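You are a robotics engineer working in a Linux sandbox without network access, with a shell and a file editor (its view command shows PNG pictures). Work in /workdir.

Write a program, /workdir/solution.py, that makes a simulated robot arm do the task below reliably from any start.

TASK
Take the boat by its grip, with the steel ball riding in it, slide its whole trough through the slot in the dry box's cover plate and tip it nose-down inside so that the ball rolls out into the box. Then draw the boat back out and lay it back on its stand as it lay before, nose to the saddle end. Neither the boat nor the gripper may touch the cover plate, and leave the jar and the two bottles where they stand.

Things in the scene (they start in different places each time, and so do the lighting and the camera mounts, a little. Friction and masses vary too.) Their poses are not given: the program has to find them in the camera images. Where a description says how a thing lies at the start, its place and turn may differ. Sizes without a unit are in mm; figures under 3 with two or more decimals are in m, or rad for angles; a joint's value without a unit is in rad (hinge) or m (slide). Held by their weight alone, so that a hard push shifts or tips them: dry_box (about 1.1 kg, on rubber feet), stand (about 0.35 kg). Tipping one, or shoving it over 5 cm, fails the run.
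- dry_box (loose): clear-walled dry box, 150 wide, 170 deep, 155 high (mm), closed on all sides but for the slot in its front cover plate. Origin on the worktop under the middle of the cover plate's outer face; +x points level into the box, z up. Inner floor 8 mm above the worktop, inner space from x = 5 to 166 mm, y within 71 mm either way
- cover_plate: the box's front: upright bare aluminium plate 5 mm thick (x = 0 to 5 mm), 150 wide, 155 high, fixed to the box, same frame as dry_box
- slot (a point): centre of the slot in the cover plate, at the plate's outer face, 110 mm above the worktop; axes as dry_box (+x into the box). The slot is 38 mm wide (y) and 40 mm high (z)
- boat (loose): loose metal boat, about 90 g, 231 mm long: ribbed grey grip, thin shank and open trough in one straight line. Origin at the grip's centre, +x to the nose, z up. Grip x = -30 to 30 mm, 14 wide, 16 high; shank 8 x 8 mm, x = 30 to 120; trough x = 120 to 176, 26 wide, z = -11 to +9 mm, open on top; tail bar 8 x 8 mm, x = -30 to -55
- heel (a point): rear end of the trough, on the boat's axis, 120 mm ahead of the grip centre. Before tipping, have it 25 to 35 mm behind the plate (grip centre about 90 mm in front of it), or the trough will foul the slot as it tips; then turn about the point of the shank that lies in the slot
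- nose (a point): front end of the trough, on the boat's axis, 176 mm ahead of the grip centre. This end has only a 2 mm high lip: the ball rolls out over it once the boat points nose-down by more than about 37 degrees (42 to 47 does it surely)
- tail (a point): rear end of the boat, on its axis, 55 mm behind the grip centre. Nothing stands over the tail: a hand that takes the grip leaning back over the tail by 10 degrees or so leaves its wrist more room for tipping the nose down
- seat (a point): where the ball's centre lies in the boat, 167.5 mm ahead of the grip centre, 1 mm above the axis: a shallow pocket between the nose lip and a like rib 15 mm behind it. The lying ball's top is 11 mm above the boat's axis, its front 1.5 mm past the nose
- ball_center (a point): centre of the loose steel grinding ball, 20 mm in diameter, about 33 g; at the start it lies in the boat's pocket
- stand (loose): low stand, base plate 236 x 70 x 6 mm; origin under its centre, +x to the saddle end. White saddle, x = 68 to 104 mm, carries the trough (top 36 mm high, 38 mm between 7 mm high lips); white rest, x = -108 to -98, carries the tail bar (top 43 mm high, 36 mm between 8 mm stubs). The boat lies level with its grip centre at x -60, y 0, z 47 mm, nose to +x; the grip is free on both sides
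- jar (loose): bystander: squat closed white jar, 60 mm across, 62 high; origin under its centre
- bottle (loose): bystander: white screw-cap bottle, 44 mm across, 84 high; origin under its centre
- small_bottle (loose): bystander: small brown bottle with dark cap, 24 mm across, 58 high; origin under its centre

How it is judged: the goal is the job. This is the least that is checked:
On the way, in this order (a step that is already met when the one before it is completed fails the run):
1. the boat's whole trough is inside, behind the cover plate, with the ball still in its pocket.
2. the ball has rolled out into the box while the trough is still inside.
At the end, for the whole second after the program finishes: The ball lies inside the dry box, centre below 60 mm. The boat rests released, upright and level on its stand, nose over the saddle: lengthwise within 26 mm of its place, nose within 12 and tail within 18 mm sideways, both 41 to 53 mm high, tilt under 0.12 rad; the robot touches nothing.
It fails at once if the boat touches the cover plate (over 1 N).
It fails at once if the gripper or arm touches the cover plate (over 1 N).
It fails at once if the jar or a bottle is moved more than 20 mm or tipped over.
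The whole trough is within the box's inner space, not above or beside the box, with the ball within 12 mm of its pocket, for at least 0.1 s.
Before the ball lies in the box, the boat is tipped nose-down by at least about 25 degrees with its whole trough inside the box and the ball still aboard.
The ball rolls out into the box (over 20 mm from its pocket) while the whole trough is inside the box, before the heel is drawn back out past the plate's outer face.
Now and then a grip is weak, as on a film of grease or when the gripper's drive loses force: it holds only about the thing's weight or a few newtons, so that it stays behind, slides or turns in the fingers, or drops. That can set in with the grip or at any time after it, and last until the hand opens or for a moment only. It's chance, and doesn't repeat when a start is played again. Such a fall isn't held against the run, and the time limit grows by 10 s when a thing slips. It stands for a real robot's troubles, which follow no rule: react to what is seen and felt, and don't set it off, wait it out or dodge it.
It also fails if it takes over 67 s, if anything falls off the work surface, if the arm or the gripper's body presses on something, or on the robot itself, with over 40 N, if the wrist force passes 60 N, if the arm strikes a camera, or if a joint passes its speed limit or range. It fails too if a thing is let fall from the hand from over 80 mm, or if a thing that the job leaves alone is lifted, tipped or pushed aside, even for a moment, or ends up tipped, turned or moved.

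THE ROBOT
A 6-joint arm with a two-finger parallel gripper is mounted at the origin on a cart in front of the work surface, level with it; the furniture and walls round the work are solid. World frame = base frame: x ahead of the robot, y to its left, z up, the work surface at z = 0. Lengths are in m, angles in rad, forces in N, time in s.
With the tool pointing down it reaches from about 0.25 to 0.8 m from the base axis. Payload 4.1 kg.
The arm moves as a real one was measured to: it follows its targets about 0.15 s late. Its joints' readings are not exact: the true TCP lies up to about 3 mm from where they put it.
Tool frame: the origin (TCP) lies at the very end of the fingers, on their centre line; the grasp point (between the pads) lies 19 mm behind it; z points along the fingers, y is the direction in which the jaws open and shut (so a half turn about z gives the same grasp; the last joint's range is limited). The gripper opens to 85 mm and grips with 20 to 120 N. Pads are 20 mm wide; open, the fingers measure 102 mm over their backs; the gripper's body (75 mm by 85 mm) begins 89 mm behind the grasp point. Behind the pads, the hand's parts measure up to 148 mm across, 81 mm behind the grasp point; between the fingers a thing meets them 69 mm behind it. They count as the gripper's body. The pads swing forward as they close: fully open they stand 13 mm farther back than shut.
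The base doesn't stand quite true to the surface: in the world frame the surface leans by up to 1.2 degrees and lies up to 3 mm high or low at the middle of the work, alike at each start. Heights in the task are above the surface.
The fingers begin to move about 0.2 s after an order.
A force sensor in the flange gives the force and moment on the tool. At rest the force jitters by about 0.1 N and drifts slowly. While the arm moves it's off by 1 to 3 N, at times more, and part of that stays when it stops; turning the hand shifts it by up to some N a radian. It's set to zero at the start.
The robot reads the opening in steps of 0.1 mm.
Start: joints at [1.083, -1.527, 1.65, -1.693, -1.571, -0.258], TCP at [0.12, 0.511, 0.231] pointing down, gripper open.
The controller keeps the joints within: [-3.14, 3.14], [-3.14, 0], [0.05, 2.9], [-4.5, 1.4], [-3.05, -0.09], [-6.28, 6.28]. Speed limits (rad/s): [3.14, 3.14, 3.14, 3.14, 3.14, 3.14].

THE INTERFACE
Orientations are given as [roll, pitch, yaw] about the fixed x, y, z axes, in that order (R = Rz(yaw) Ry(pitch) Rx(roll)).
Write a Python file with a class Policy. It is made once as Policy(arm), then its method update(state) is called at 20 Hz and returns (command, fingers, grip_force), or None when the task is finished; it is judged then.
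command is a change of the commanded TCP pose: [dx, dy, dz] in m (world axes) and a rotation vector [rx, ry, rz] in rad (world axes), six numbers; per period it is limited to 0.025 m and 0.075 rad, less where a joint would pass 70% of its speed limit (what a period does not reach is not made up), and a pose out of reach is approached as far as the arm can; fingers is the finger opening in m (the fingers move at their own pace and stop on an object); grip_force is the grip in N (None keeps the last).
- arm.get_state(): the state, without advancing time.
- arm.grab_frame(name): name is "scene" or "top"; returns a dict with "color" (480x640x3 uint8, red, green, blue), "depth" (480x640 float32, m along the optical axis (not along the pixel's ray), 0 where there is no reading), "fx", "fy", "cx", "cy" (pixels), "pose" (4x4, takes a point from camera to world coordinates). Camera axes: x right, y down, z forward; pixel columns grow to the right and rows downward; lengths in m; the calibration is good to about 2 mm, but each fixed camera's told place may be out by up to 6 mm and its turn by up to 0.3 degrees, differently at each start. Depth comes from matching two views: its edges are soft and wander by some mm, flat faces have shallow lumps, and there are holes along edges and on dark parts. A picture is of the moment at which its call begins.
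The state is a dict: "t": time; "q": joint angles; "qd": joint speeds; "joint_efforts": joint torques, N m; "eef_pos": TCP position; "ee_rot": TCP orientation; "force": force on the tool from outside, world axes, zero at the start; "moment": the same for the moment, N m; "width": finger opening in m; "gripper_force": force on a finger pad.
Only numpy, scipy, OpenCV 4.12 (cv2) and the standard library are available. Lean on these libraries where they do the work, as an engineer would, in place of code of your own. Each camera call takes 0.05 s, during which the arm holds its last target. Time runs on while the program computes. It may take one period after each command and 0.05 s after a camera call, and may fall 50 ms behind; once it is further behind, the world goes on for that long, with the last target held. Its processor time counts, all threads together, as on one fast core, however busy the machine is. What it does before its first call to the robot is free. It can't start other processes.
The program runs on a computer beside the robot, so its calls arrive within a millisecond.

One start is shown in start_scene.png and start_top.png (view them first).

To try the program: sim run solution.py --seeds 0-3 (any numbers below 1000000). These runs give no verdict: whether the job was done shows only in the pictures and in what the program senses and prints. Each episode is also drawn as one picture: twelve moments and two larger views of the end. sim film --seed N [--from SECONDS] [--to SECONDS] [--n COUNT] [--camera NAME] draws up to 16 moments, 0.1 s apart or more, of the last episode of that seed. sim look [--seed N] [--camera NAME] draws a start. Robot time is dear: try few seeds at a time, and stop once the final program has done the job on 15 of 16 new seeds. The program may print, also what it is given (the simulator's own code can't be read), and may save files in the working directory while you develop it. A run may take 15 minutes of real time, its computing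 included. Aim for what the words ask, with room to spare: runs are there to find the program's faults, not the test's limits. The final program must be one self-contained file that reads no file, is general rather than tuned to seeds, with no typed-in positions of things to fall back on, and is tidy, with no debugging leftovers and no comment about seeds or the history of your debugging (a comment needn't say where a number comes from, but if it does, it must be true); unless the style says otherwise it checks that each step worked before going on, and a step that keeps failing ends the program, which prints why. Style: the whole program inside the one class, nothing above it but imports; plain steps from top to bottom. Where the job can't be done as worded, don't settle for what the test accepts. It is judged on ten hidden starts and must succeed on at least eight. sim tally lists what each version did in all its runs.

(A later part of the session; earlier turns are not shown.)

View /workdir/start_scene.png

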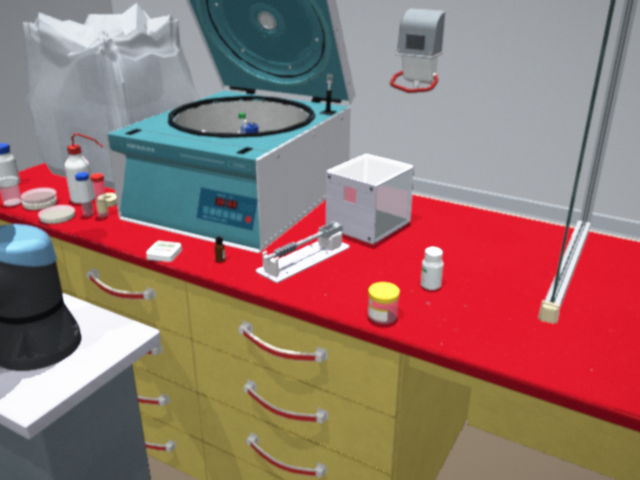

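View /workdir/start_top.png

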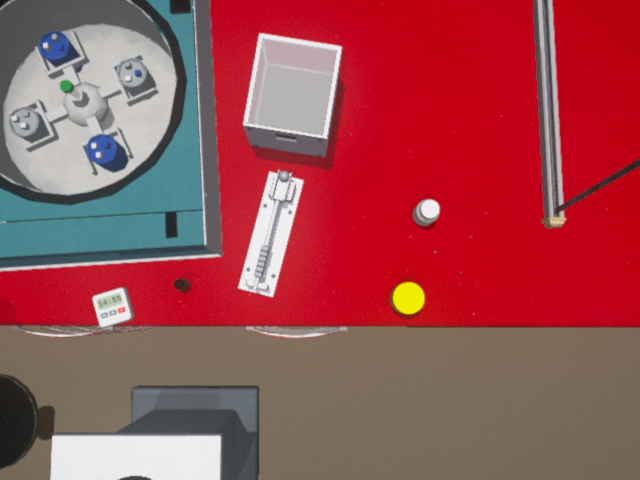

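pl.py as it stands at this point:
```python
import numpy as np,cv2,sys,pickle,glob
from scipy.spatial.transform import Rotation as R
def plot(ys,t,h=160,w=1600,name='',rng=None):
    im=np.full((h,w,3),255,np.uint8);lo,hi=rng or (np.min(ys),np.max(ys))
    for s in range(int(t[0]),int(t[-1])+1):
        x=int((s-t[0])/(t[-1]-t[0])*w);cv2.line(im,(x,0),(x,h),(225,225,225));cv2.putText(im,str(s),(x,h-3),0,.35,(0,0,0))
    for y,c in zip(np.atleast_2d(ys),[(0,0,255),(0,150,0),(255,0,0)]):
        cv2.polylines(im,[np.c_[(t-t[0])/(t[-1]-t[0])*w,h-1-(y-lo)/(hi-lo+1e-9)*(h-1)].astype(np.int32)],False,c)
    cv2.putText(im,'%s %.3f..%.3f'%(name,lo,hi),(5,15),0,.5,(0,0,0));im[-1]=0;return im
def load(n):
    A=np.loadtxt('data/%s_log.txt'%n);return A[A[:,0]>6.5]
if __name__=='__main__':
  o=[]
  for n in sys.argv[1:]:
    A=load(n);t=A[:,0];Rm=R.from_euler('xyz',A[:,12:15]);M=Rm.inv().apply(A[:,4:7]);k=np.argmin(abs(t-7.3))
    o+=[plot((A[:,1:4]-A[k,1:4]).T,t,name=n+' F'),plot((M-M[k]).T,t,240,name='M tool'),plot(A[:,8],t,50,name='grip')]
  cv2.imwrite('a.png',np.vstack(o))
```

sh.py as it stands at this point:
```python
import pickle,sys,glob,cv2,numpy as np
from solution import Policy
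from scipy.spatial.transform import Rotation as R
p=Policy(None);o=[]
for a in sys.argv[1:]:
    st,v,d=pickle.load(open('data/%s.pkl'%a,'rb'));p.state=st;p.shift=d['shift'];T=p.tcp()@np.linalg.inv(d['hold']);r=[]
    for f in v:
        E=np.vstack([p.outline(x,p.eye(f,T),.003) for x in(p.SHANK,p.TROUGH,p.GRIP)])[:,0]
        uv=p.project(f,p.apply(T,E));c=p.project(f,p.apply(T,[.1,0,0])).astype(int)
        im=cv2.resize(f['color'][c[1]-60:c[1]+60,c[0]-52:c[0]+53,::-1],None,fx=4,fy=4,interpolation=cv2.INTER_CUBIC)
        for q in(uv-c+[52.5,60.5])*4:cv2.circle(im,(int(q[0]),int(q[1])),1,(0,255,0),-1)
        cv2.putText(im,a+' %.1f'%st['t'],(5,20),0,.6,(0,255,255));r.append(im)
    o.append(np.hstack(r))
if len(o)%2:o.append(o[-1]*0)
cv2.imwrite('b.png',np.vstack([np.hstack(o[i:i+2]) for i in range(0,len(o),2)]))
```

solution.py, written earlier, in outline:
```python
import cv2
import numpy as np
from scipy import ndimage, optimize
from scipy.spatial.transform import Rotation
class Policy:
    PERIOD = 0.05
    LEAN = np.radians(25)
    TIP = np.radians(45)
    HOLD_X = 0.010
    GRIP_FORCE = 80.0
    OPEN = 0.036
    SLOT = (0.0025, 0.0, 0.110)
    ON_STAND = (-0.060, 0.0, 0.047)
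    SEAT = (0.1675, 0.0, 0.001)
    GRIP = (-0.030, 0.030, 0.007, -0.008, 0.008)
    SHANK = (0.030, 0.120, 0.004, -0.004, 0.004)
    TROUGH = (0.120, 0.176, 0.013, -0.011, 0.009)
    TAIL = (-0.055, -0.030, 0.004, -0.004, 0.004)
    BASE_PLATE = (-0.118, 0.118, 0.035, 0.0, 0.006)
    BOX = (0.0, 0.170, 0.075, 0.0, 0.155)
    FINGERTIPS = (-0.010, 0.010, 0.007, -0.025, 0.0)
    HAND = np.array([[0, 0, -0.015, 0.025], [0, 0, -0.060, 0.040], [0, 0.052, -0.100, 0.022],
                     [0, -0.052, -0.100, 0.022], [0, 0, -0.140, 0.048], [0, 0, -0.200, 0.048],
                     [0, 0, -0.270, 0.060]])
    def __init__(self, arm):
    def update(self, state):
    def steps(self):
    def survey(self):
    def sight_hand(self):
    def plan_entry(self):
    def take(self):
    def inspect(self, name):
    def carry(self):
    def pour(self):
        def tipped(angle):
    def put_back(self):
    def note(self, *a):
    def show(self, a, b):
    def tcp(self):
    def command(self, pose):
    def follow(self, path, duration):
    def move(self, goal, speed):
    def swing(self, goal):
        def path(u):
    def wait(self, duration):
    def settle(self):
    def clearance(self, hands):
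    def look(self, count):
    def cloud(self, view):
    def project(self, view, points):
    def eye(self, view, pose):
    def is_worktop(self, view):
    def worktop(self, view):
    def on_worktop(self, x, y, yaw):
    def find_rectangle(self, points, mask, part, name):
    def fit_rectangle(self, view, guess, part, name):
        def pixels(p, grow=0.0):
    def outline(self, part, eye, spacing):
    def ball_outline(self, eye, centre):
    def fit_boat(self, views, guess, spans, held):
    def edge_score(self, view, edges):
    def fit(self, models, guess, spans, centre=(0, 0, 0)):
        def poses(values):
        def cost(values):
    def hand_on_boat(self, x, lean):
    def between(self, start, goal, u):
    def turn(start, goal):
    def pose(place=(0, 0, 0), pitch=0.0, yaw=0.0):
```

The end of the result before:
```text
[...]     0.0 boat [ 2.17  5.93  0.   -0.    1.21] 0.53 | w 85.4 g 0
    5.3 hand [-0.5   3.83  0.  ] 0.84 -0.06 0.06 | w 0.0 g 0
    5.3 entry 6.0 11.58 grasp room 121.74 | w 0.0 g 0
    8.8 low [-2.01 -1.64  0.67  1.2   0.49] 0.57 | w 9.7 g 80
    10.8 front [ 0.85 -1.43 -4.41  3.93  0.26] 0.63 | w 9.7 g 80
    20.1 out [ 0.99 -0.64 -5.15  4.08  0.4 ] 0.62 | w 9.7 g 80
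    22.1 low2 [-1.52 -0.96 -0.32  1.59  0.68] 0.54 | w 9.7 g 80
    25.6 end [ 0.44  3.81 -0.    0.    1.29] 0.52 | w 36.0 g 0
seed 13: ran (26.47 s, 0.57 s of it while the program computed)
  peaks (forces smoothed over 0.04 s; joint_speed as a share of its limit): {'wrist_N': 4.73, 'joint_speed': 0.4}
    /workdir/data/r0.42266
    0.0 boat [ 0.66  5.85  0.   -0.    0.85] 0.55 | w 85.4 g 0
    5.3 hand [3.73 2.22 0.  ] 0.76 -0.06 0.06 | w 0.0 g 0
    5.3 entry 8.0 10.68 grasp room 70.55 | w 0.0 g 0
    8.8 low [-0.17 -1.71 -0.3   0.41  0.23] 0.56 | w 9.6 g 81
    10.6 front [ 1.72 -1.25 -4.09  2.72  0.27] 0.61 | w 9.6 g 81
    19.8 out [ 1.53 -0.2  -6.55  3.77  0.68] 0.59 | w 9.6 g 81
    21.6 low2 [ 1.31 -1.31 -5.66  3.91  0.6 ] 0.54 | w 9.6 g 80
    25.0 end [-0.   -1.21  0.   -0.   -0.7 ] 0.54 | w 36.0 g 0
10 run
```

```bash
cd /workdir; python3 pl.py r0.42355; python3 - <<'E'
from pl import *
np.set_printoptions(suppress=True,precision=3,linewidth=200)
for n in ('r0.42355',):
    A=load(n);t=A[:,0];M=R.from_euler('xyz',A[:,12:15]).inv().apply(A[:,4:7]);k=np.argmin(abs(t-7.3))
    B=np.c_[t,(A[:,11]-A[k,11])*1e3,A[:,3]-A[k,3],M-M[k],A[:,7]*1e3,A[:,8]]
    print(B[(t>7.5)&(t<10.6)])
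E
python3 sh.py r0.42355_02 r0.42355_03 r0.42355_04 r0.42355_07; sim tally
```

View /workdir/a.png

View /workdir/b.png

```text
[[ 7.55  -0.05  -0.128  0.002  0.009  0.003 30.     0.   ]
 [ 7.6   -0.05  -0.007 -0.003  0.003 -0.006 22.53   0.   ]
 [ 7.65  -0.05  -0.274 -0.149  0.023  0.007 15.07   0.524]
 [ 7.7    0.27   4.883  0.083  0.314  0.008  9.83  80.335]
 [ 7.75   0.3    3.926 -0.023  0.399  0.013  9.83  80.086]
 [ 7.8    0.29   4.172 -0.028  0.394  0.007  9.83  80.082]
 [ 7.85   0.3    3.859 -0.015  0.392  0.006  9.83  80.081]
 [ 7.9    0.3    3.622 -0.028  0.392  0.01   9.83  80.081]
 [ 7.95   0.3    3.958 -0.024  0.392  0.004  9.83  80.081]
 [ 8.     0.29   3.886 -0.031  0.39   0.007  9.83  80.081]
 [ 8.05   0.28   4.025 -0.036  0.391  0.017  9.83  80.078]
 [ 8.1    0.31   2.382 -0.166  0.456 -0.005  9.83  79.996]
 [ 8.15   0.35  -0.628 -0.081  0.017  0.012  9.83  79.751]
 [ 8.2    0.7   -1.917 -0.035 -0.194  0.005  9.83  79.726]
 [ 8.25   1.65  -2.626 -0.009 -0.34   0.005  9.83  79.668]
 [ 8.3    3.31  -2.612 -0.015 -0.31   0.001  9.83  79.665]
 [ 8.35   5.46  -3.187 -0.01  -0.285  0.003  9.83  79.667]
 [ 8.4    7.81  -2.588 -0.011 -0.291 -0.01   9.83  79.669]
 [ 8.45  10.08  -2.318 -0.014 -0.284  0.003  9.83  79.671]
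 [ 8.5   11.92  -2.248 -0.012 -0.269  0.004  9.83  79.673]
 [ 8.55  13.22  -1.793 -0.012 -0.265  0.002  9.83  79.675]
 [ 8.6   14.03  -1.237  0.003 -0.091  0.003  9.83  78.403]
 [ 8.65  14.45  -2.157 -0.038 -0.185  0.004 10.09  66.068]
 [ 8.7   14.68  -1.806 -0.024 -0.08   0.001 13.1   15.483]
 [ 8.75  14.78  -1.802 -0.023 -0.074 -0.004 13.1   15.468]
 [ 8.8   14.85  -2.138 -0.046 -0.064  0.009 13.1   15.462]
 [ 9.025 14.89  -2.059 -0.036 -0.085  0.01  12.97  18.608]
 [ 9.075 14.93  -2.1   -0.047 -0.086 -0.003 12.97  18.606]
 [ 9.125 15.18  -2.661 -0.034 -0.092  0.002 12.97  18.593]
 [ 9.175 16.07  -2.826 -0.04  -0.093 -0.001 12.84  18.576]
 [ 9.225 17.97  -2.891 -0.032 -0.096  0.002 12.84  18.572]
 [ 9.275 21.05  -4.432 -0.016 -0.445 -0.004  8.78  85.099]
 [ 9.325 25.39  -3.387 -0.014 -0.341  0.005  8.78  85.307]
 [ 9.375 30.79  -2.6   -0.015 -0.329  0.005  8.78  85.223]
 [ 9.425 36.82  -2.857 -0.005 -0.301 -0.003  8.78  85.197]
 [ 9.475 43.01  -2.801 -0.016 -0.285 -0.006  8.78  85.176]
 [ 9.525 48.79  -1.838 -0.021 -0.263  0.005  8.78  85.168]
 [ 9.575 53.71  -2.098 -0.009 -0.258 -0.004  8.78  85.164]
 [ 9.625 57.44  -1.486 -0.01  -0.257  0.001  8.78  85.163]
 [ 9.675 59.91  -1.58  -0.017 -0.256  0.     8.78  85.168]
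 [ 9.725 61.31  -2.159 -0.039 -0.3   -0.008  8.78  85.185]
 [ 9.775 62.07  -2.401 -0.074 -0.321  0.     8.78  85.194]
 [ 9.825 62.45  -2.063 -0.124 -0.352 -0.     8.78  85.21 ]
 [ 9.875 62.54  -2.025 -0.134 -0.365 -0.007  8.78  85.212]
 [ 9.925 62.61  -2.094 -0.147 -0.349  0.004  8.78  85.208]
 [ 9.975 62.6   -2.491 -0.13  -0.343 -0.001  8.78  85.214]
 [10.025 62.53  -2.28  -0.095 -0.314  0.017  8.78  85.217]
 [10.075 62.45  -2.986 -0.043 -0.297  0.002  8.78  85.218]
 [10.125 62.38  -2.22   0.022 -0.252  0.008  8.78  85.219]
 [10.175 62.37  -2.546  0.054 -0.249  0.011  8.78  85.217]
 [10.225 62.42  -2.66   0.099 -0.227  0.014  8.78  85.214]
 [10.275 62.45  -2.357  0.111 -0.227  0.01   8.78  85.221]
 [10.325 62.47  -2.293  0.071 -0.245  0.017  8.78  85.212]
 [10.375 62.49  -2.022  0.046 -0.262  0.014  8.78  85.212]
 [10.425 62.52  -2.047  0.018 -0.268  0.008  8.78  85.213]
 [10.475 62.54  -2.323 -0.008 -0.279  0.002  8.78  85.214]
 [10.525 62.55  -2.132 -0.011 -0.272  0.009  8.78  85.214]
 [10.575 62.56  -2.13  -0.015 -0.278  0.005  8.78  85.215]]
version 1, cap.py: 8 runs, on seeds 0-7; peak wrist force 0 N, highest fall 0 mm, largest shift of a thing to be left alone 0 mm
version 2, ex.py: 2 runs, on seeds 0-1; peak wrist force 44 N, highest fall 4 mm, largest shift of a thing to be left alone 0 mm
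version 3, ex.py: 2 runs, on seeds 4-5; peak wrist force 3 N, highest fall 0 mm, largest shift of a thing to be left alone 0 mm
version 4, dev.py: 14 runs, on seeds 0-13; peak wrist force 60 N, highest fall 27 mm, largest shift of a thing to be left alone 0 mm
The program as it stands hasn't run.
```

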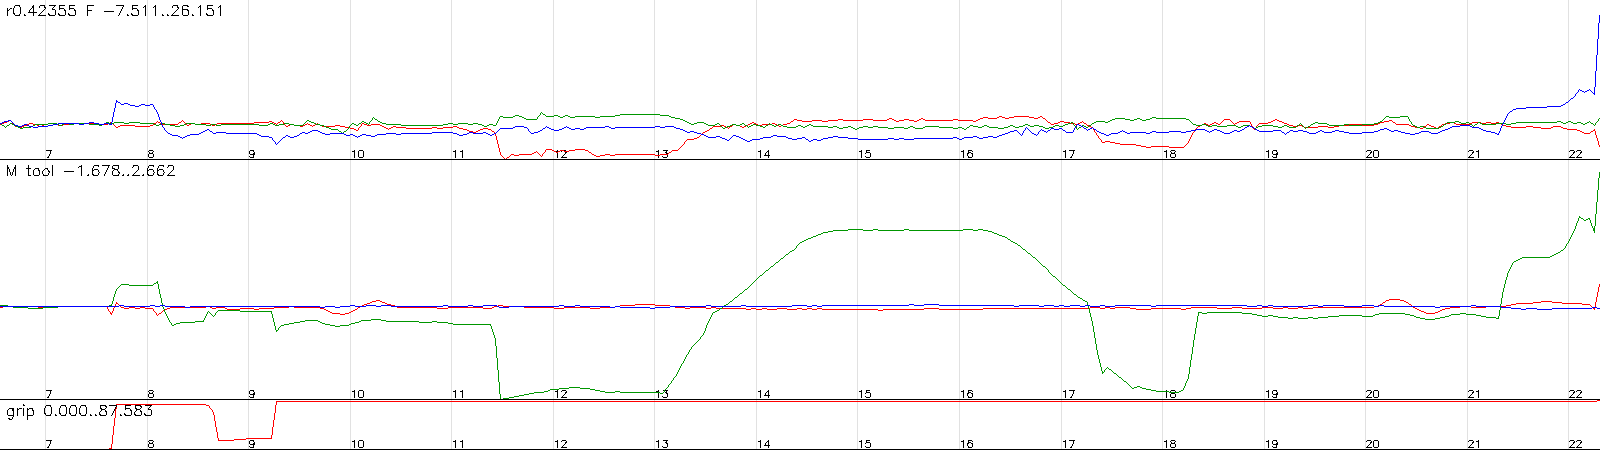

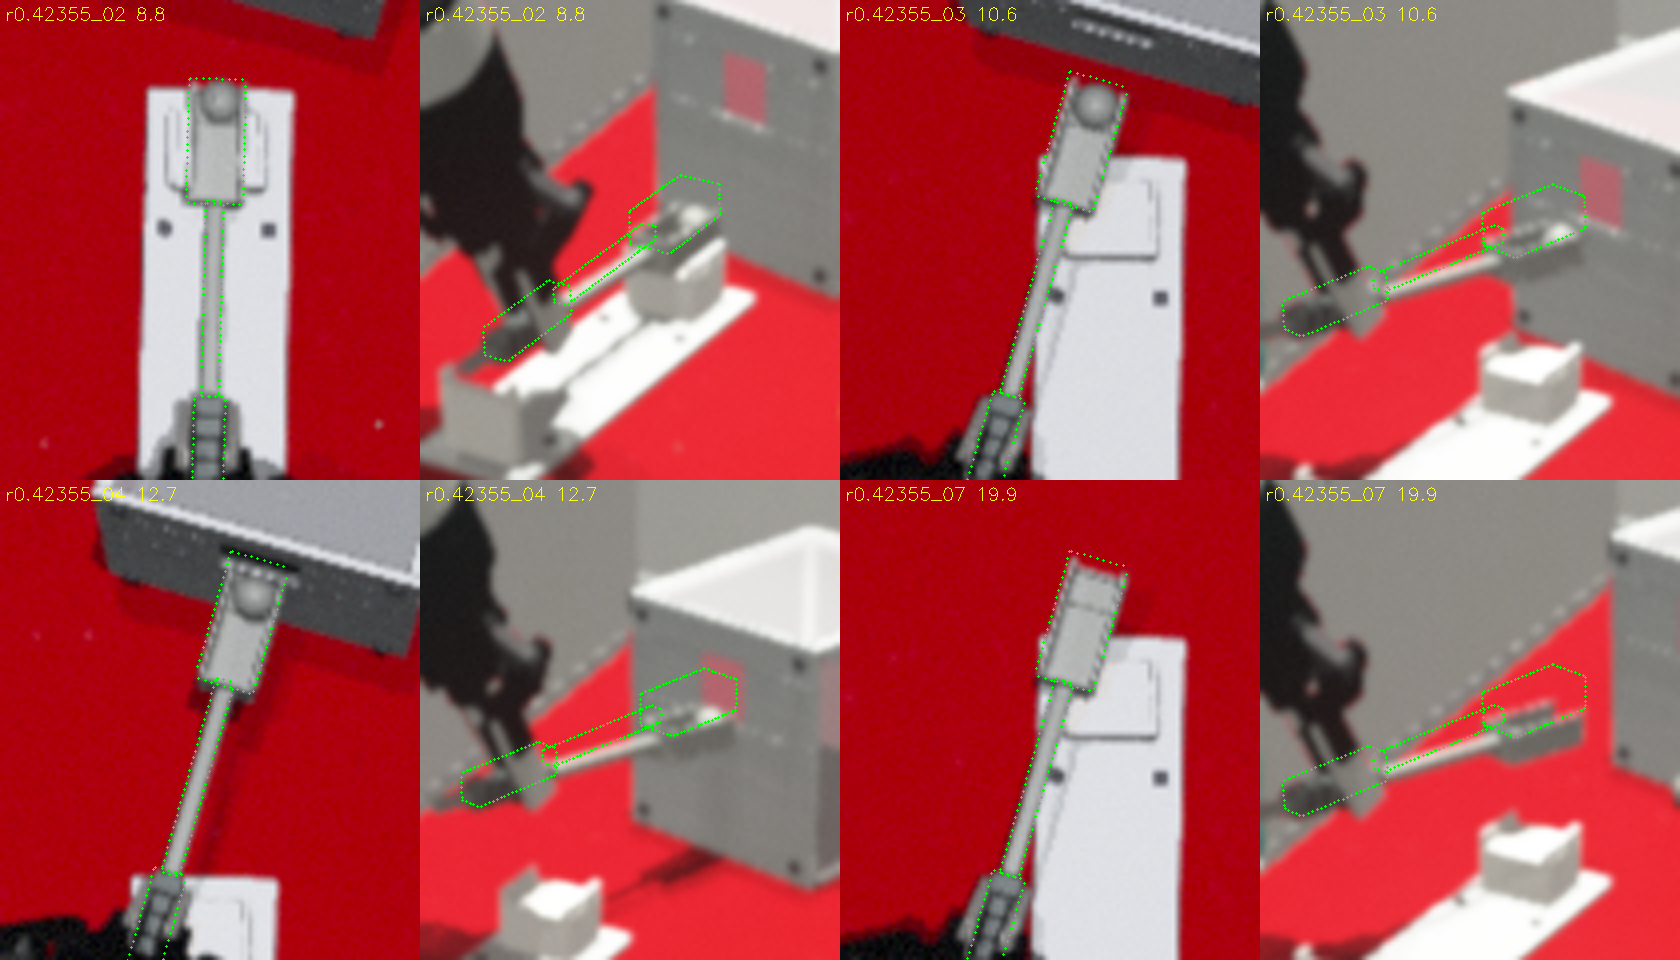

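```bash
cd /workdir; mkdir -p d1; mv data/r0* d1/; cat > ev.py <<'E'
import pickle,glob,cv2,numpy as np,time
from solution import Policy
np.set_printoptions(suppress=True,precision=1,linewidth=200)
def loadv(fn):
    st,v,d=pickle.load(open(fn,'rb'))
    for view in v:
        view['color']=view['color'].astype(np.float32)
        root = cv2.sqrt(view["color"])
        gx, gy = cv2.Scharr(root, -1, 1, 0, scale=1 / 32), cv2.Scharr(root, -1, 0, 1, scale=1 / 32)
        view["tensor"] = cv2.merge([cv2.transform(g, np.ones((1, 3))) for g in (gx * gx, gx * gy, gy * gy)])
    p=Policy(None);vars(p).update(d);p.state=st;return p,v
def faces(p,part,eye):
    lo=np.array([part[0],-part[2],part[3]]);hi=np.array([part[1],part[2],part[4]]);out=[]
    for a in range(3):
        side=lo[a] if eye[a]<lo[a] else hi[a];b,c=(a+1)%3,(a+2)%3;q=np.zeros((4,3));q[:,a]=side;q[:,b]=[lo[b],hi[b],hi[b],lo[b]];q[:,c]=[lo[c],lo[c],hi[c],hi[c]];out.append(q)
    return out
def synth(p,v,bg,T,ball,roi,sig=1.):
    (u0,v0,u1,v1)=roi;K=4;lab=np.zeros(((v1-v0)*K,(u1-u0)*K),np.uint8);eye=p.eye(v,T)
    px=lambda q:np.round(((p.project(v,p.apply(T,q))-[u0,v0]+.5)*K-.5)*16).astype(np.int32)
    for i,q in enumerate(faces(p,p.TROUGH,eye)):cv2.fillConvexPoly(lab,px(q),i+1,8,4)
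    if ball:cv2.fillConvexPoly(lab,px(p.ball_outline(eye,np.array(p.SEAT)+[0,0,.004])[:,0]*.7+.3*(np.array(p.SEAT)+[0,0,.004])),4,8,4)
    for i,q in enumerate(faces(p,p.SHANK,eye)[1:]):cv2.fillConvexPoly(lab,px(q),i+5,8,4)
    A=np.stack([cv2.GaussianBlur(cv2.resize((lab==k).astype(np.float32),None,fx=1/K,fy=1/K,interpolation=cv2.INTER_AREA),(0,0),sig).ravel() for k in range(1,7)],1)
    y=(v['color']-bg)[v0:v1,u0:u1].reshape(-1,3);b=bg[v0:v1,u0:u1].reshape(-1,3);y=y+A.sum(1,keepdims=True)*b
    c=np.linalg.lstsq(A,y,rcond=None)[0];r=np.linalg.norm(y-A@c,axis=1)
    return np.log1p((r/20)**2).sum()
if __name__=='__main__':
 R=[]
 for f0 in sorted(glob.glob('d1/r*_00.pkl')):
  row=[]
  for k,ball in(('03',1),('07',0),('02',1)):
    p,v=loadv(f0.replace('_00','_'+k));bg=pickle.load(open(f0,'rb'))[1][1]['color'].astype(np.float32)
    G=p.tcp()@np.linalg.inv(p.hold);a=np.radians(np.arange(-4,12,.2))
    Ts=[G@p.pose((.01,0,0),pitch=x)@p.pose((-.01,0,0)) for x in a];eye=p.eye(v[1],G)
    sh=p.outline(p.SHANK,eye,.003);sh=sh[(sh[:,0,0]>.03)&(sh[:,0,0]<.11)];tr=p.outline(p.TROUGH,eye,.003);tr=tr[tr[:,0,0]<.176]
    for E in(np.vstack([sh,tr]),):
        row.append(-140*a[p.edge_score(v[1],np.array([p.apply(T,E) for T in Ts])).argmax()])
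    uv=p.project(v[1],p.apply(G,[[.04,0,.02],[.04,0,-.02],[.19,0,.03],[.19,0,-.05]]));roi=(*uv.min(0).astype(int),*uv.max(0).astype(int)+3)
    row.append(-140*a[np.argmin([synth(p,v[1],bg,T,ball,roi) for T in Ts])])
  print(f0,np.array(row));R.append(row)
 R=np.array(R);R=R[R[:,0]>-12];print(R.mean(0),R.std(0))
E
python3 ev.py
```

```text
d1/r0.39663_00.pkl [-1.  -5.9 -2.  -7.8 -0.5 -4.4]
d1/r0.39786_00.pkl [-5.9 -3.4 -6.4 -6.4 -1.5 -5.4]
d1/r0.39904_00.pkl [-1.  -2.  -1.5 -7.3 -1.  -3.4]
d1/r0.39976_00.pkl [ 1.  -1.  -0.5 -2.   0.5 -1. ]
d1/r0.40365_00.pkl [-0.5 -2.  -5.4 -4.9 -0.  -3.4]
d1/r0.40683_00.pkl [-2.9 -2.  -3.4 -2.9 -2.9 -2. ]
d1/r0.40872_00.pkl [-1.5 -1.  -2.9 -2.  -1.  -1.5]
d1/r0.41168_00.pkl [-0.  -0.  -0.5 -1.5 -2.9 -1. ]
d1/r0.42225_00.pkl [ 1.  -1.5  0.5 -3.9 -4.9 -3.4]
d1/r0.42250_00.pkl [-5.4 -2.9 -4.9 -4.4 -4.4 -2. ]
d1/r0.42266_00.pkl [-0.5 -1.5 -6.4 -5.9 -1.5 -2.9]
d1/r0.42355_00.pkl [-21.5 -19.1 -20.5 -19.5 -12.2 -19.5]
d1/r0.42394_00.pkl [-4.9 -2.  -5.4 -5.4 -0.5 -2.9]
d1/r0.42441_00.pkl [-4.4 -3.4 -4.9 -5.9 -0.5 -3.4]
[-2.  -2.2 -3.3 -4.6 -1.6 -2.8] [2.3 1.4 2.3 2.  1.6 1.3]
```

```bash
cd /workdir; cat solution.py harness.txt > t1.py; cat >> t1.py <<'E'
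H=Policy
class Policy(H):
    def steps(s):
        s.target=s.tcp();s.survey();yield from s.sight_hand();s.plan_entry();yield from s.take()
        k=s.name[-5:]
        front=s.mouth @ s.pose((-0.203, 0, 0)) @ s.hold
        yield from s.move(s.home @ s.pose((-0.005, 0, 0.063 if k!='42225' else .025)) @ s.hold, 0.08)
        if k=='42225':yield from s.move(s.pose((0,0,-.038))@front,.1)
        elif k!='40872':yield from s.move(front,.1)
        yield from s.wait(.4)
        s.fingers=.0138
        for i in range(14):
            yield from s.wait(.05);s.note(s.state['moment'])
        yield from s.wait(2.5)
E
sim run t1.py --seeds 1-3 | grep -vE "dry box|stand|scene"
cat solution.py harness.txt > t2.py; cat >> t2.py <<'E'
H=Policy
class Policy(H):
    def steps(s):
        s.target=s.tcp();s.survey();yield from s.sight_hand();s.plan_entry();yield from s.take();yield from s.carry()
        mid=s.mouth @ s.pose((-0.148, 0, 0)) @ s.hold
        yield from s.move(mid,.05)
        for d in ((0,1,0),(0,-1,0),(0,0,1),(0,0,-1)):
            yield from s.wait(.4);m=s.state['moment'].copy();p=s.tcp()[:3,3];d=s.mouth[:3,:3]@d;i=0
            while np.linalg.norm(s.state['moment']-m)<.07 and i<70:
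                i+=1;yield s.command(s.pose(d*(.0003*i))@mid)
            s.note('gap',d,(s.tcp()[:3,3]-p)@d*1e3)
            yield from s.move(mid,.03)
E
sim run t2.py --seeds 4,9,0 | grep -E "seed|gap|front|entry"
```

```text
seed 1: ran (15.05 s, 0.3 s of it while the program computed)
  peaks (forces smoothed over 0.04 s; joint_speed as a share of its limit): {'wrist_N': 4.51, 'joint_speed': 0.33}
  printed:
    /workdir/data/r0.42225
    0.0 boat [ 0.33 -0.19  0.   -0.    1.11] 0.46 | w 85.4 g 0
    5.3 hand [-4.96  6.49  0.  ] 0.83 -0.06 0.06 | w 0.0 g 0
    5.3 entry 0.0 28.2 grasp room 124.27 | w 0.0 g 0
    7.3 at | w 36.0 g 0
    8.1 closed | w 9.4 g 81
    8.8 low [-1.32 -1.39 -4.11  4.25 -0.13] 0.52 | w 9.4 g 81
    10.6 [ 0.05  0.94 -0.04] | w 9.4 g 81
    10.7 [ 0.04  0.94 -0.04] | w 9.4 g 81
    10.7 [ 0.05  0.94 -0.03] | w 9.4 g 81
    10.8 [ 0.04  0.93 -0.04] | w 9.4 g 81
    10.8 [ 0.04  0.93 -0.04] | w 13.5 g 9
    10.8 [ 0.01  0.88 -0.07] | w 13.8 g 4
    10.9 [ 0.05  0.85 -0.04] | w 13.8 g 3
    10.9 [ 0.03  0.84 -0.04] | w 13.8 g 3
    11.0 [ 0.04  0.83 -0.03] | w 13.8 g 4
    11.1 [ 0.02  0.82 -0.04] | w 13.8 g 4
    11.1 [ 0.03  0.84 -0.03] | w 13.8 g 4
    11.2 [ 0.05  0.83 -0.03] | w 13.8 g 4
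    11.2 [ 0.03  0.84 -0.04] | w 13.8 g 4
    11.2 [ 0.03  0.82 -0.03] | w 13.8 g 4
seed 2: ran (14.51 s, 0.26 s of it while the program computed)
  peaks (forces smoothed over 0.04 s; joint_speed as a share of its limit): {'wrist_N': 3.82, 'joint_speed': 0.34}
  printed:
    /workdir/data/r0.40872
    0.0 boat [-0.68 -0.54 -0.    0.   -0.71] 0.53 | w 85.4 g 0
    5.4 hand [3.38 1.45 0.  ] 0.8 -0.06 -0.08 | w 0.0 g 0
    5.4 entry 0.0 14.34 grasp room 55.36 | w 0.0 g 0
    7.4 at | w 36.0 g 0
    8.1 closed | w 9.7 g 80
    8.9 low [-0.18 -0.42 -2.08  2.02 -0.18] 0.54 | w 9.7 g 80
    10.1 [ 0.4   0.83 -0.02] | w 9.7 g 80
    10.1 [ 0.41  0.83 -0.03] | w 9.7 g 80
    10.2 [ 0.41  0.83 -0.03] | w 9.7 g 80
    10.2 [ 0.41  0.83 -0.03] | w 9.7 g 80
    10.3 [ 0.38  0.81 -0.04] | w 13.6 g 9
    10.3 [ 0.37  0.74 -0.03] | w 13.8 g 4
    10.4 [ 0.36  0.71 -0.03] | w 13.8 g 4
    10.4 [ 0.36  0.71 -0.04] | w 13.8 g 4
    10.5 [ 0.34  0.71 -0.03] | w 13.8 g 4
    10.5 [ 0.34  0.69 -0.04] | w 13.8 g 4
    10.6 [ 0.34  0.69 -0.02] | w 13.8 g 4
    10.6 [ 0.35  0.7  -0.03] | w 13.8 g 4
    10.7 [ 0.36  0.7  -0.02] | w 13.8 g 4
    10.7 [ 0.34  0.67 -0.03] | w 13.8 g 4
seed 3: ran (15.61 s, 0.31 s of it while the program computed)
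  peaks (forces smoothed over 0.04 s; joint_speed as a share of its limit): {'wrist_N': 4.11, 'joint_speed': 0.31}
  printed:
    /workdir/data/r0.42394
    0.0 boat [ 1.79 -2.06 -0.    0.   -0.08] 0.55 | w 85.4 g 0
    5.4 hand [-1.03 -5.08  0.  ] 0.82 -0.06 0.06 | w 0.0 g 0
    5.4 entry 2.0 17.07 grasp room 110.61 | w 0.0 g 0
    7.3 at | w 36.0 g 0
    8.0 closed | w 10.0 g 80
    8.8 low [-1.54  0.   -0.4   1.    0.44] 0.56 | w 10.0 g 80
    11.2 [ 0.12  0.93 -0.03] | w 10.0 g 80
    11.2 [ 0.12  0.94 -0.03] | w 10.0 g 80
    11.3 [ 0.11  0.93 -0.03] | w 10.0 g 80
    11.3 [ 0.11  0.94 -0.02] | w 10.0 g 80
    11.4 [ 0.11  0.93 -0.04] | w 13.6 g 9
    11.4 [ 0.11  0.86 -0.02] | w 13.8 g 4
    11.5 [ 0.11  0.82 -0.04] | w 13.8 g 4
    11.5 [ 0.08  0.82 -0.04] | w 13.8 g 4
    11.6 [ 0.11  0.85 -0.03] | w 13.8 g 4
    11.6 [ 0.08  0.7  -0.04] | w 13.8 g 4
    11.7 [ 0.08  0.74 -0.04] | w 13.8 g 4
    11.7 [ 0.07  0.75 -0.04] | w 13.8 g 4
    11.8 [ 0.08  0.74 -0.04] | w 13.8 g 4
    11.8 [ 0.08  0.74 -0.04] | w 13.8 g 4
seed 1 drawn, picture: /workdir/pics/film_29_1.png
seed 2 drawn, picture: /workdir/pics/film_29_2.png
seed 3 drawn, picture: /workdir/pics/film_29_3.png
3 run
seed 4: ran (22.53 s, 0.33 s of it while the program computed)
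    5.3 entry 0.0 102.39 grasp room 72.53 | w 0.0 g 0
    10.6 front [ 0.37 -2.81 -3.54  2.65 -0.67] 0.67 | w 9.6 g 80
    13.9 gap [ 0.34  0.94 -0.01] 8.98 | w 9.6 g 80
    15.4 gap [-0.34 -0.94  0.01] 3.33 | w 9.6 g 80
    18.6 gap [0.01 0.   1.  ] 13.47 | w 9.6 g 80
    20.8 gap [-0.01 -0.   -1.  ] 7.23 | w 9.6 g 80
seed 9: ran (22.6 s, 0.4 s of it while the program computed)
    5.4 entry 0.0 53.37 grasp room 77.2 | w 0.0 g 0
    10.6 front [ 0.57 -2.39 -3.35  4.01  0.68] 0.58 | w 9.3 g 82
    13.8 gap [ 0.1   0.99 -0.  ] 8.09 | w 9.3 g 82
    15.4 gap [-0.1  -0.99  0.  ] 4.2 | w 9.3 g 82
    18.6 gap [0. 0. 1.] 13.46 | w 9.3 g 82
    20.9 gap [-0. -0. -1.] 7.23 | w 9.3 g 81
seed 0: ran (22.33 s, 0.28 s of it while the program computed)
    5.3 entry 14.0 11.83 grasp room 40.41 | w 0.0 g 0
    10.7 front [ 1.57 -0.37 -5.61  3.18  0.37] 0.54 | w 9.6 g 81
    13.7 gap [ 0.12  0.99 -0.  ] 6.92 | w 9.6 g 81
    15.2 gap [-0.12 -0.99  0.  ] 3.33 | w 9.6 g 81
    18.4 gap [0.01 0.   1.  ] 13.8 | w 9.6 g 81
    20.6 gap [-0.01 -0.   -1.  ] 6.93 | w 9.6 g 81
seed 0 drawn, picture: /workdir/pics/film_32_0.png
seed 4 drawn, picture: /workdir/pics/film_32_4.png
seed 9 drawn, picture: /workdir/pics/film_32_9.png
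```

View /workdir/pics/film_29_3.png

```bash
cd /workdir; python3 -c "
import cv2,numpy as np
cv2.imwrite('a.png',np.vstack([cv2.imread('pics/film_29_%d.png'%i)[675:] for i in (1,2)]))"
```

View /workdir/a.png

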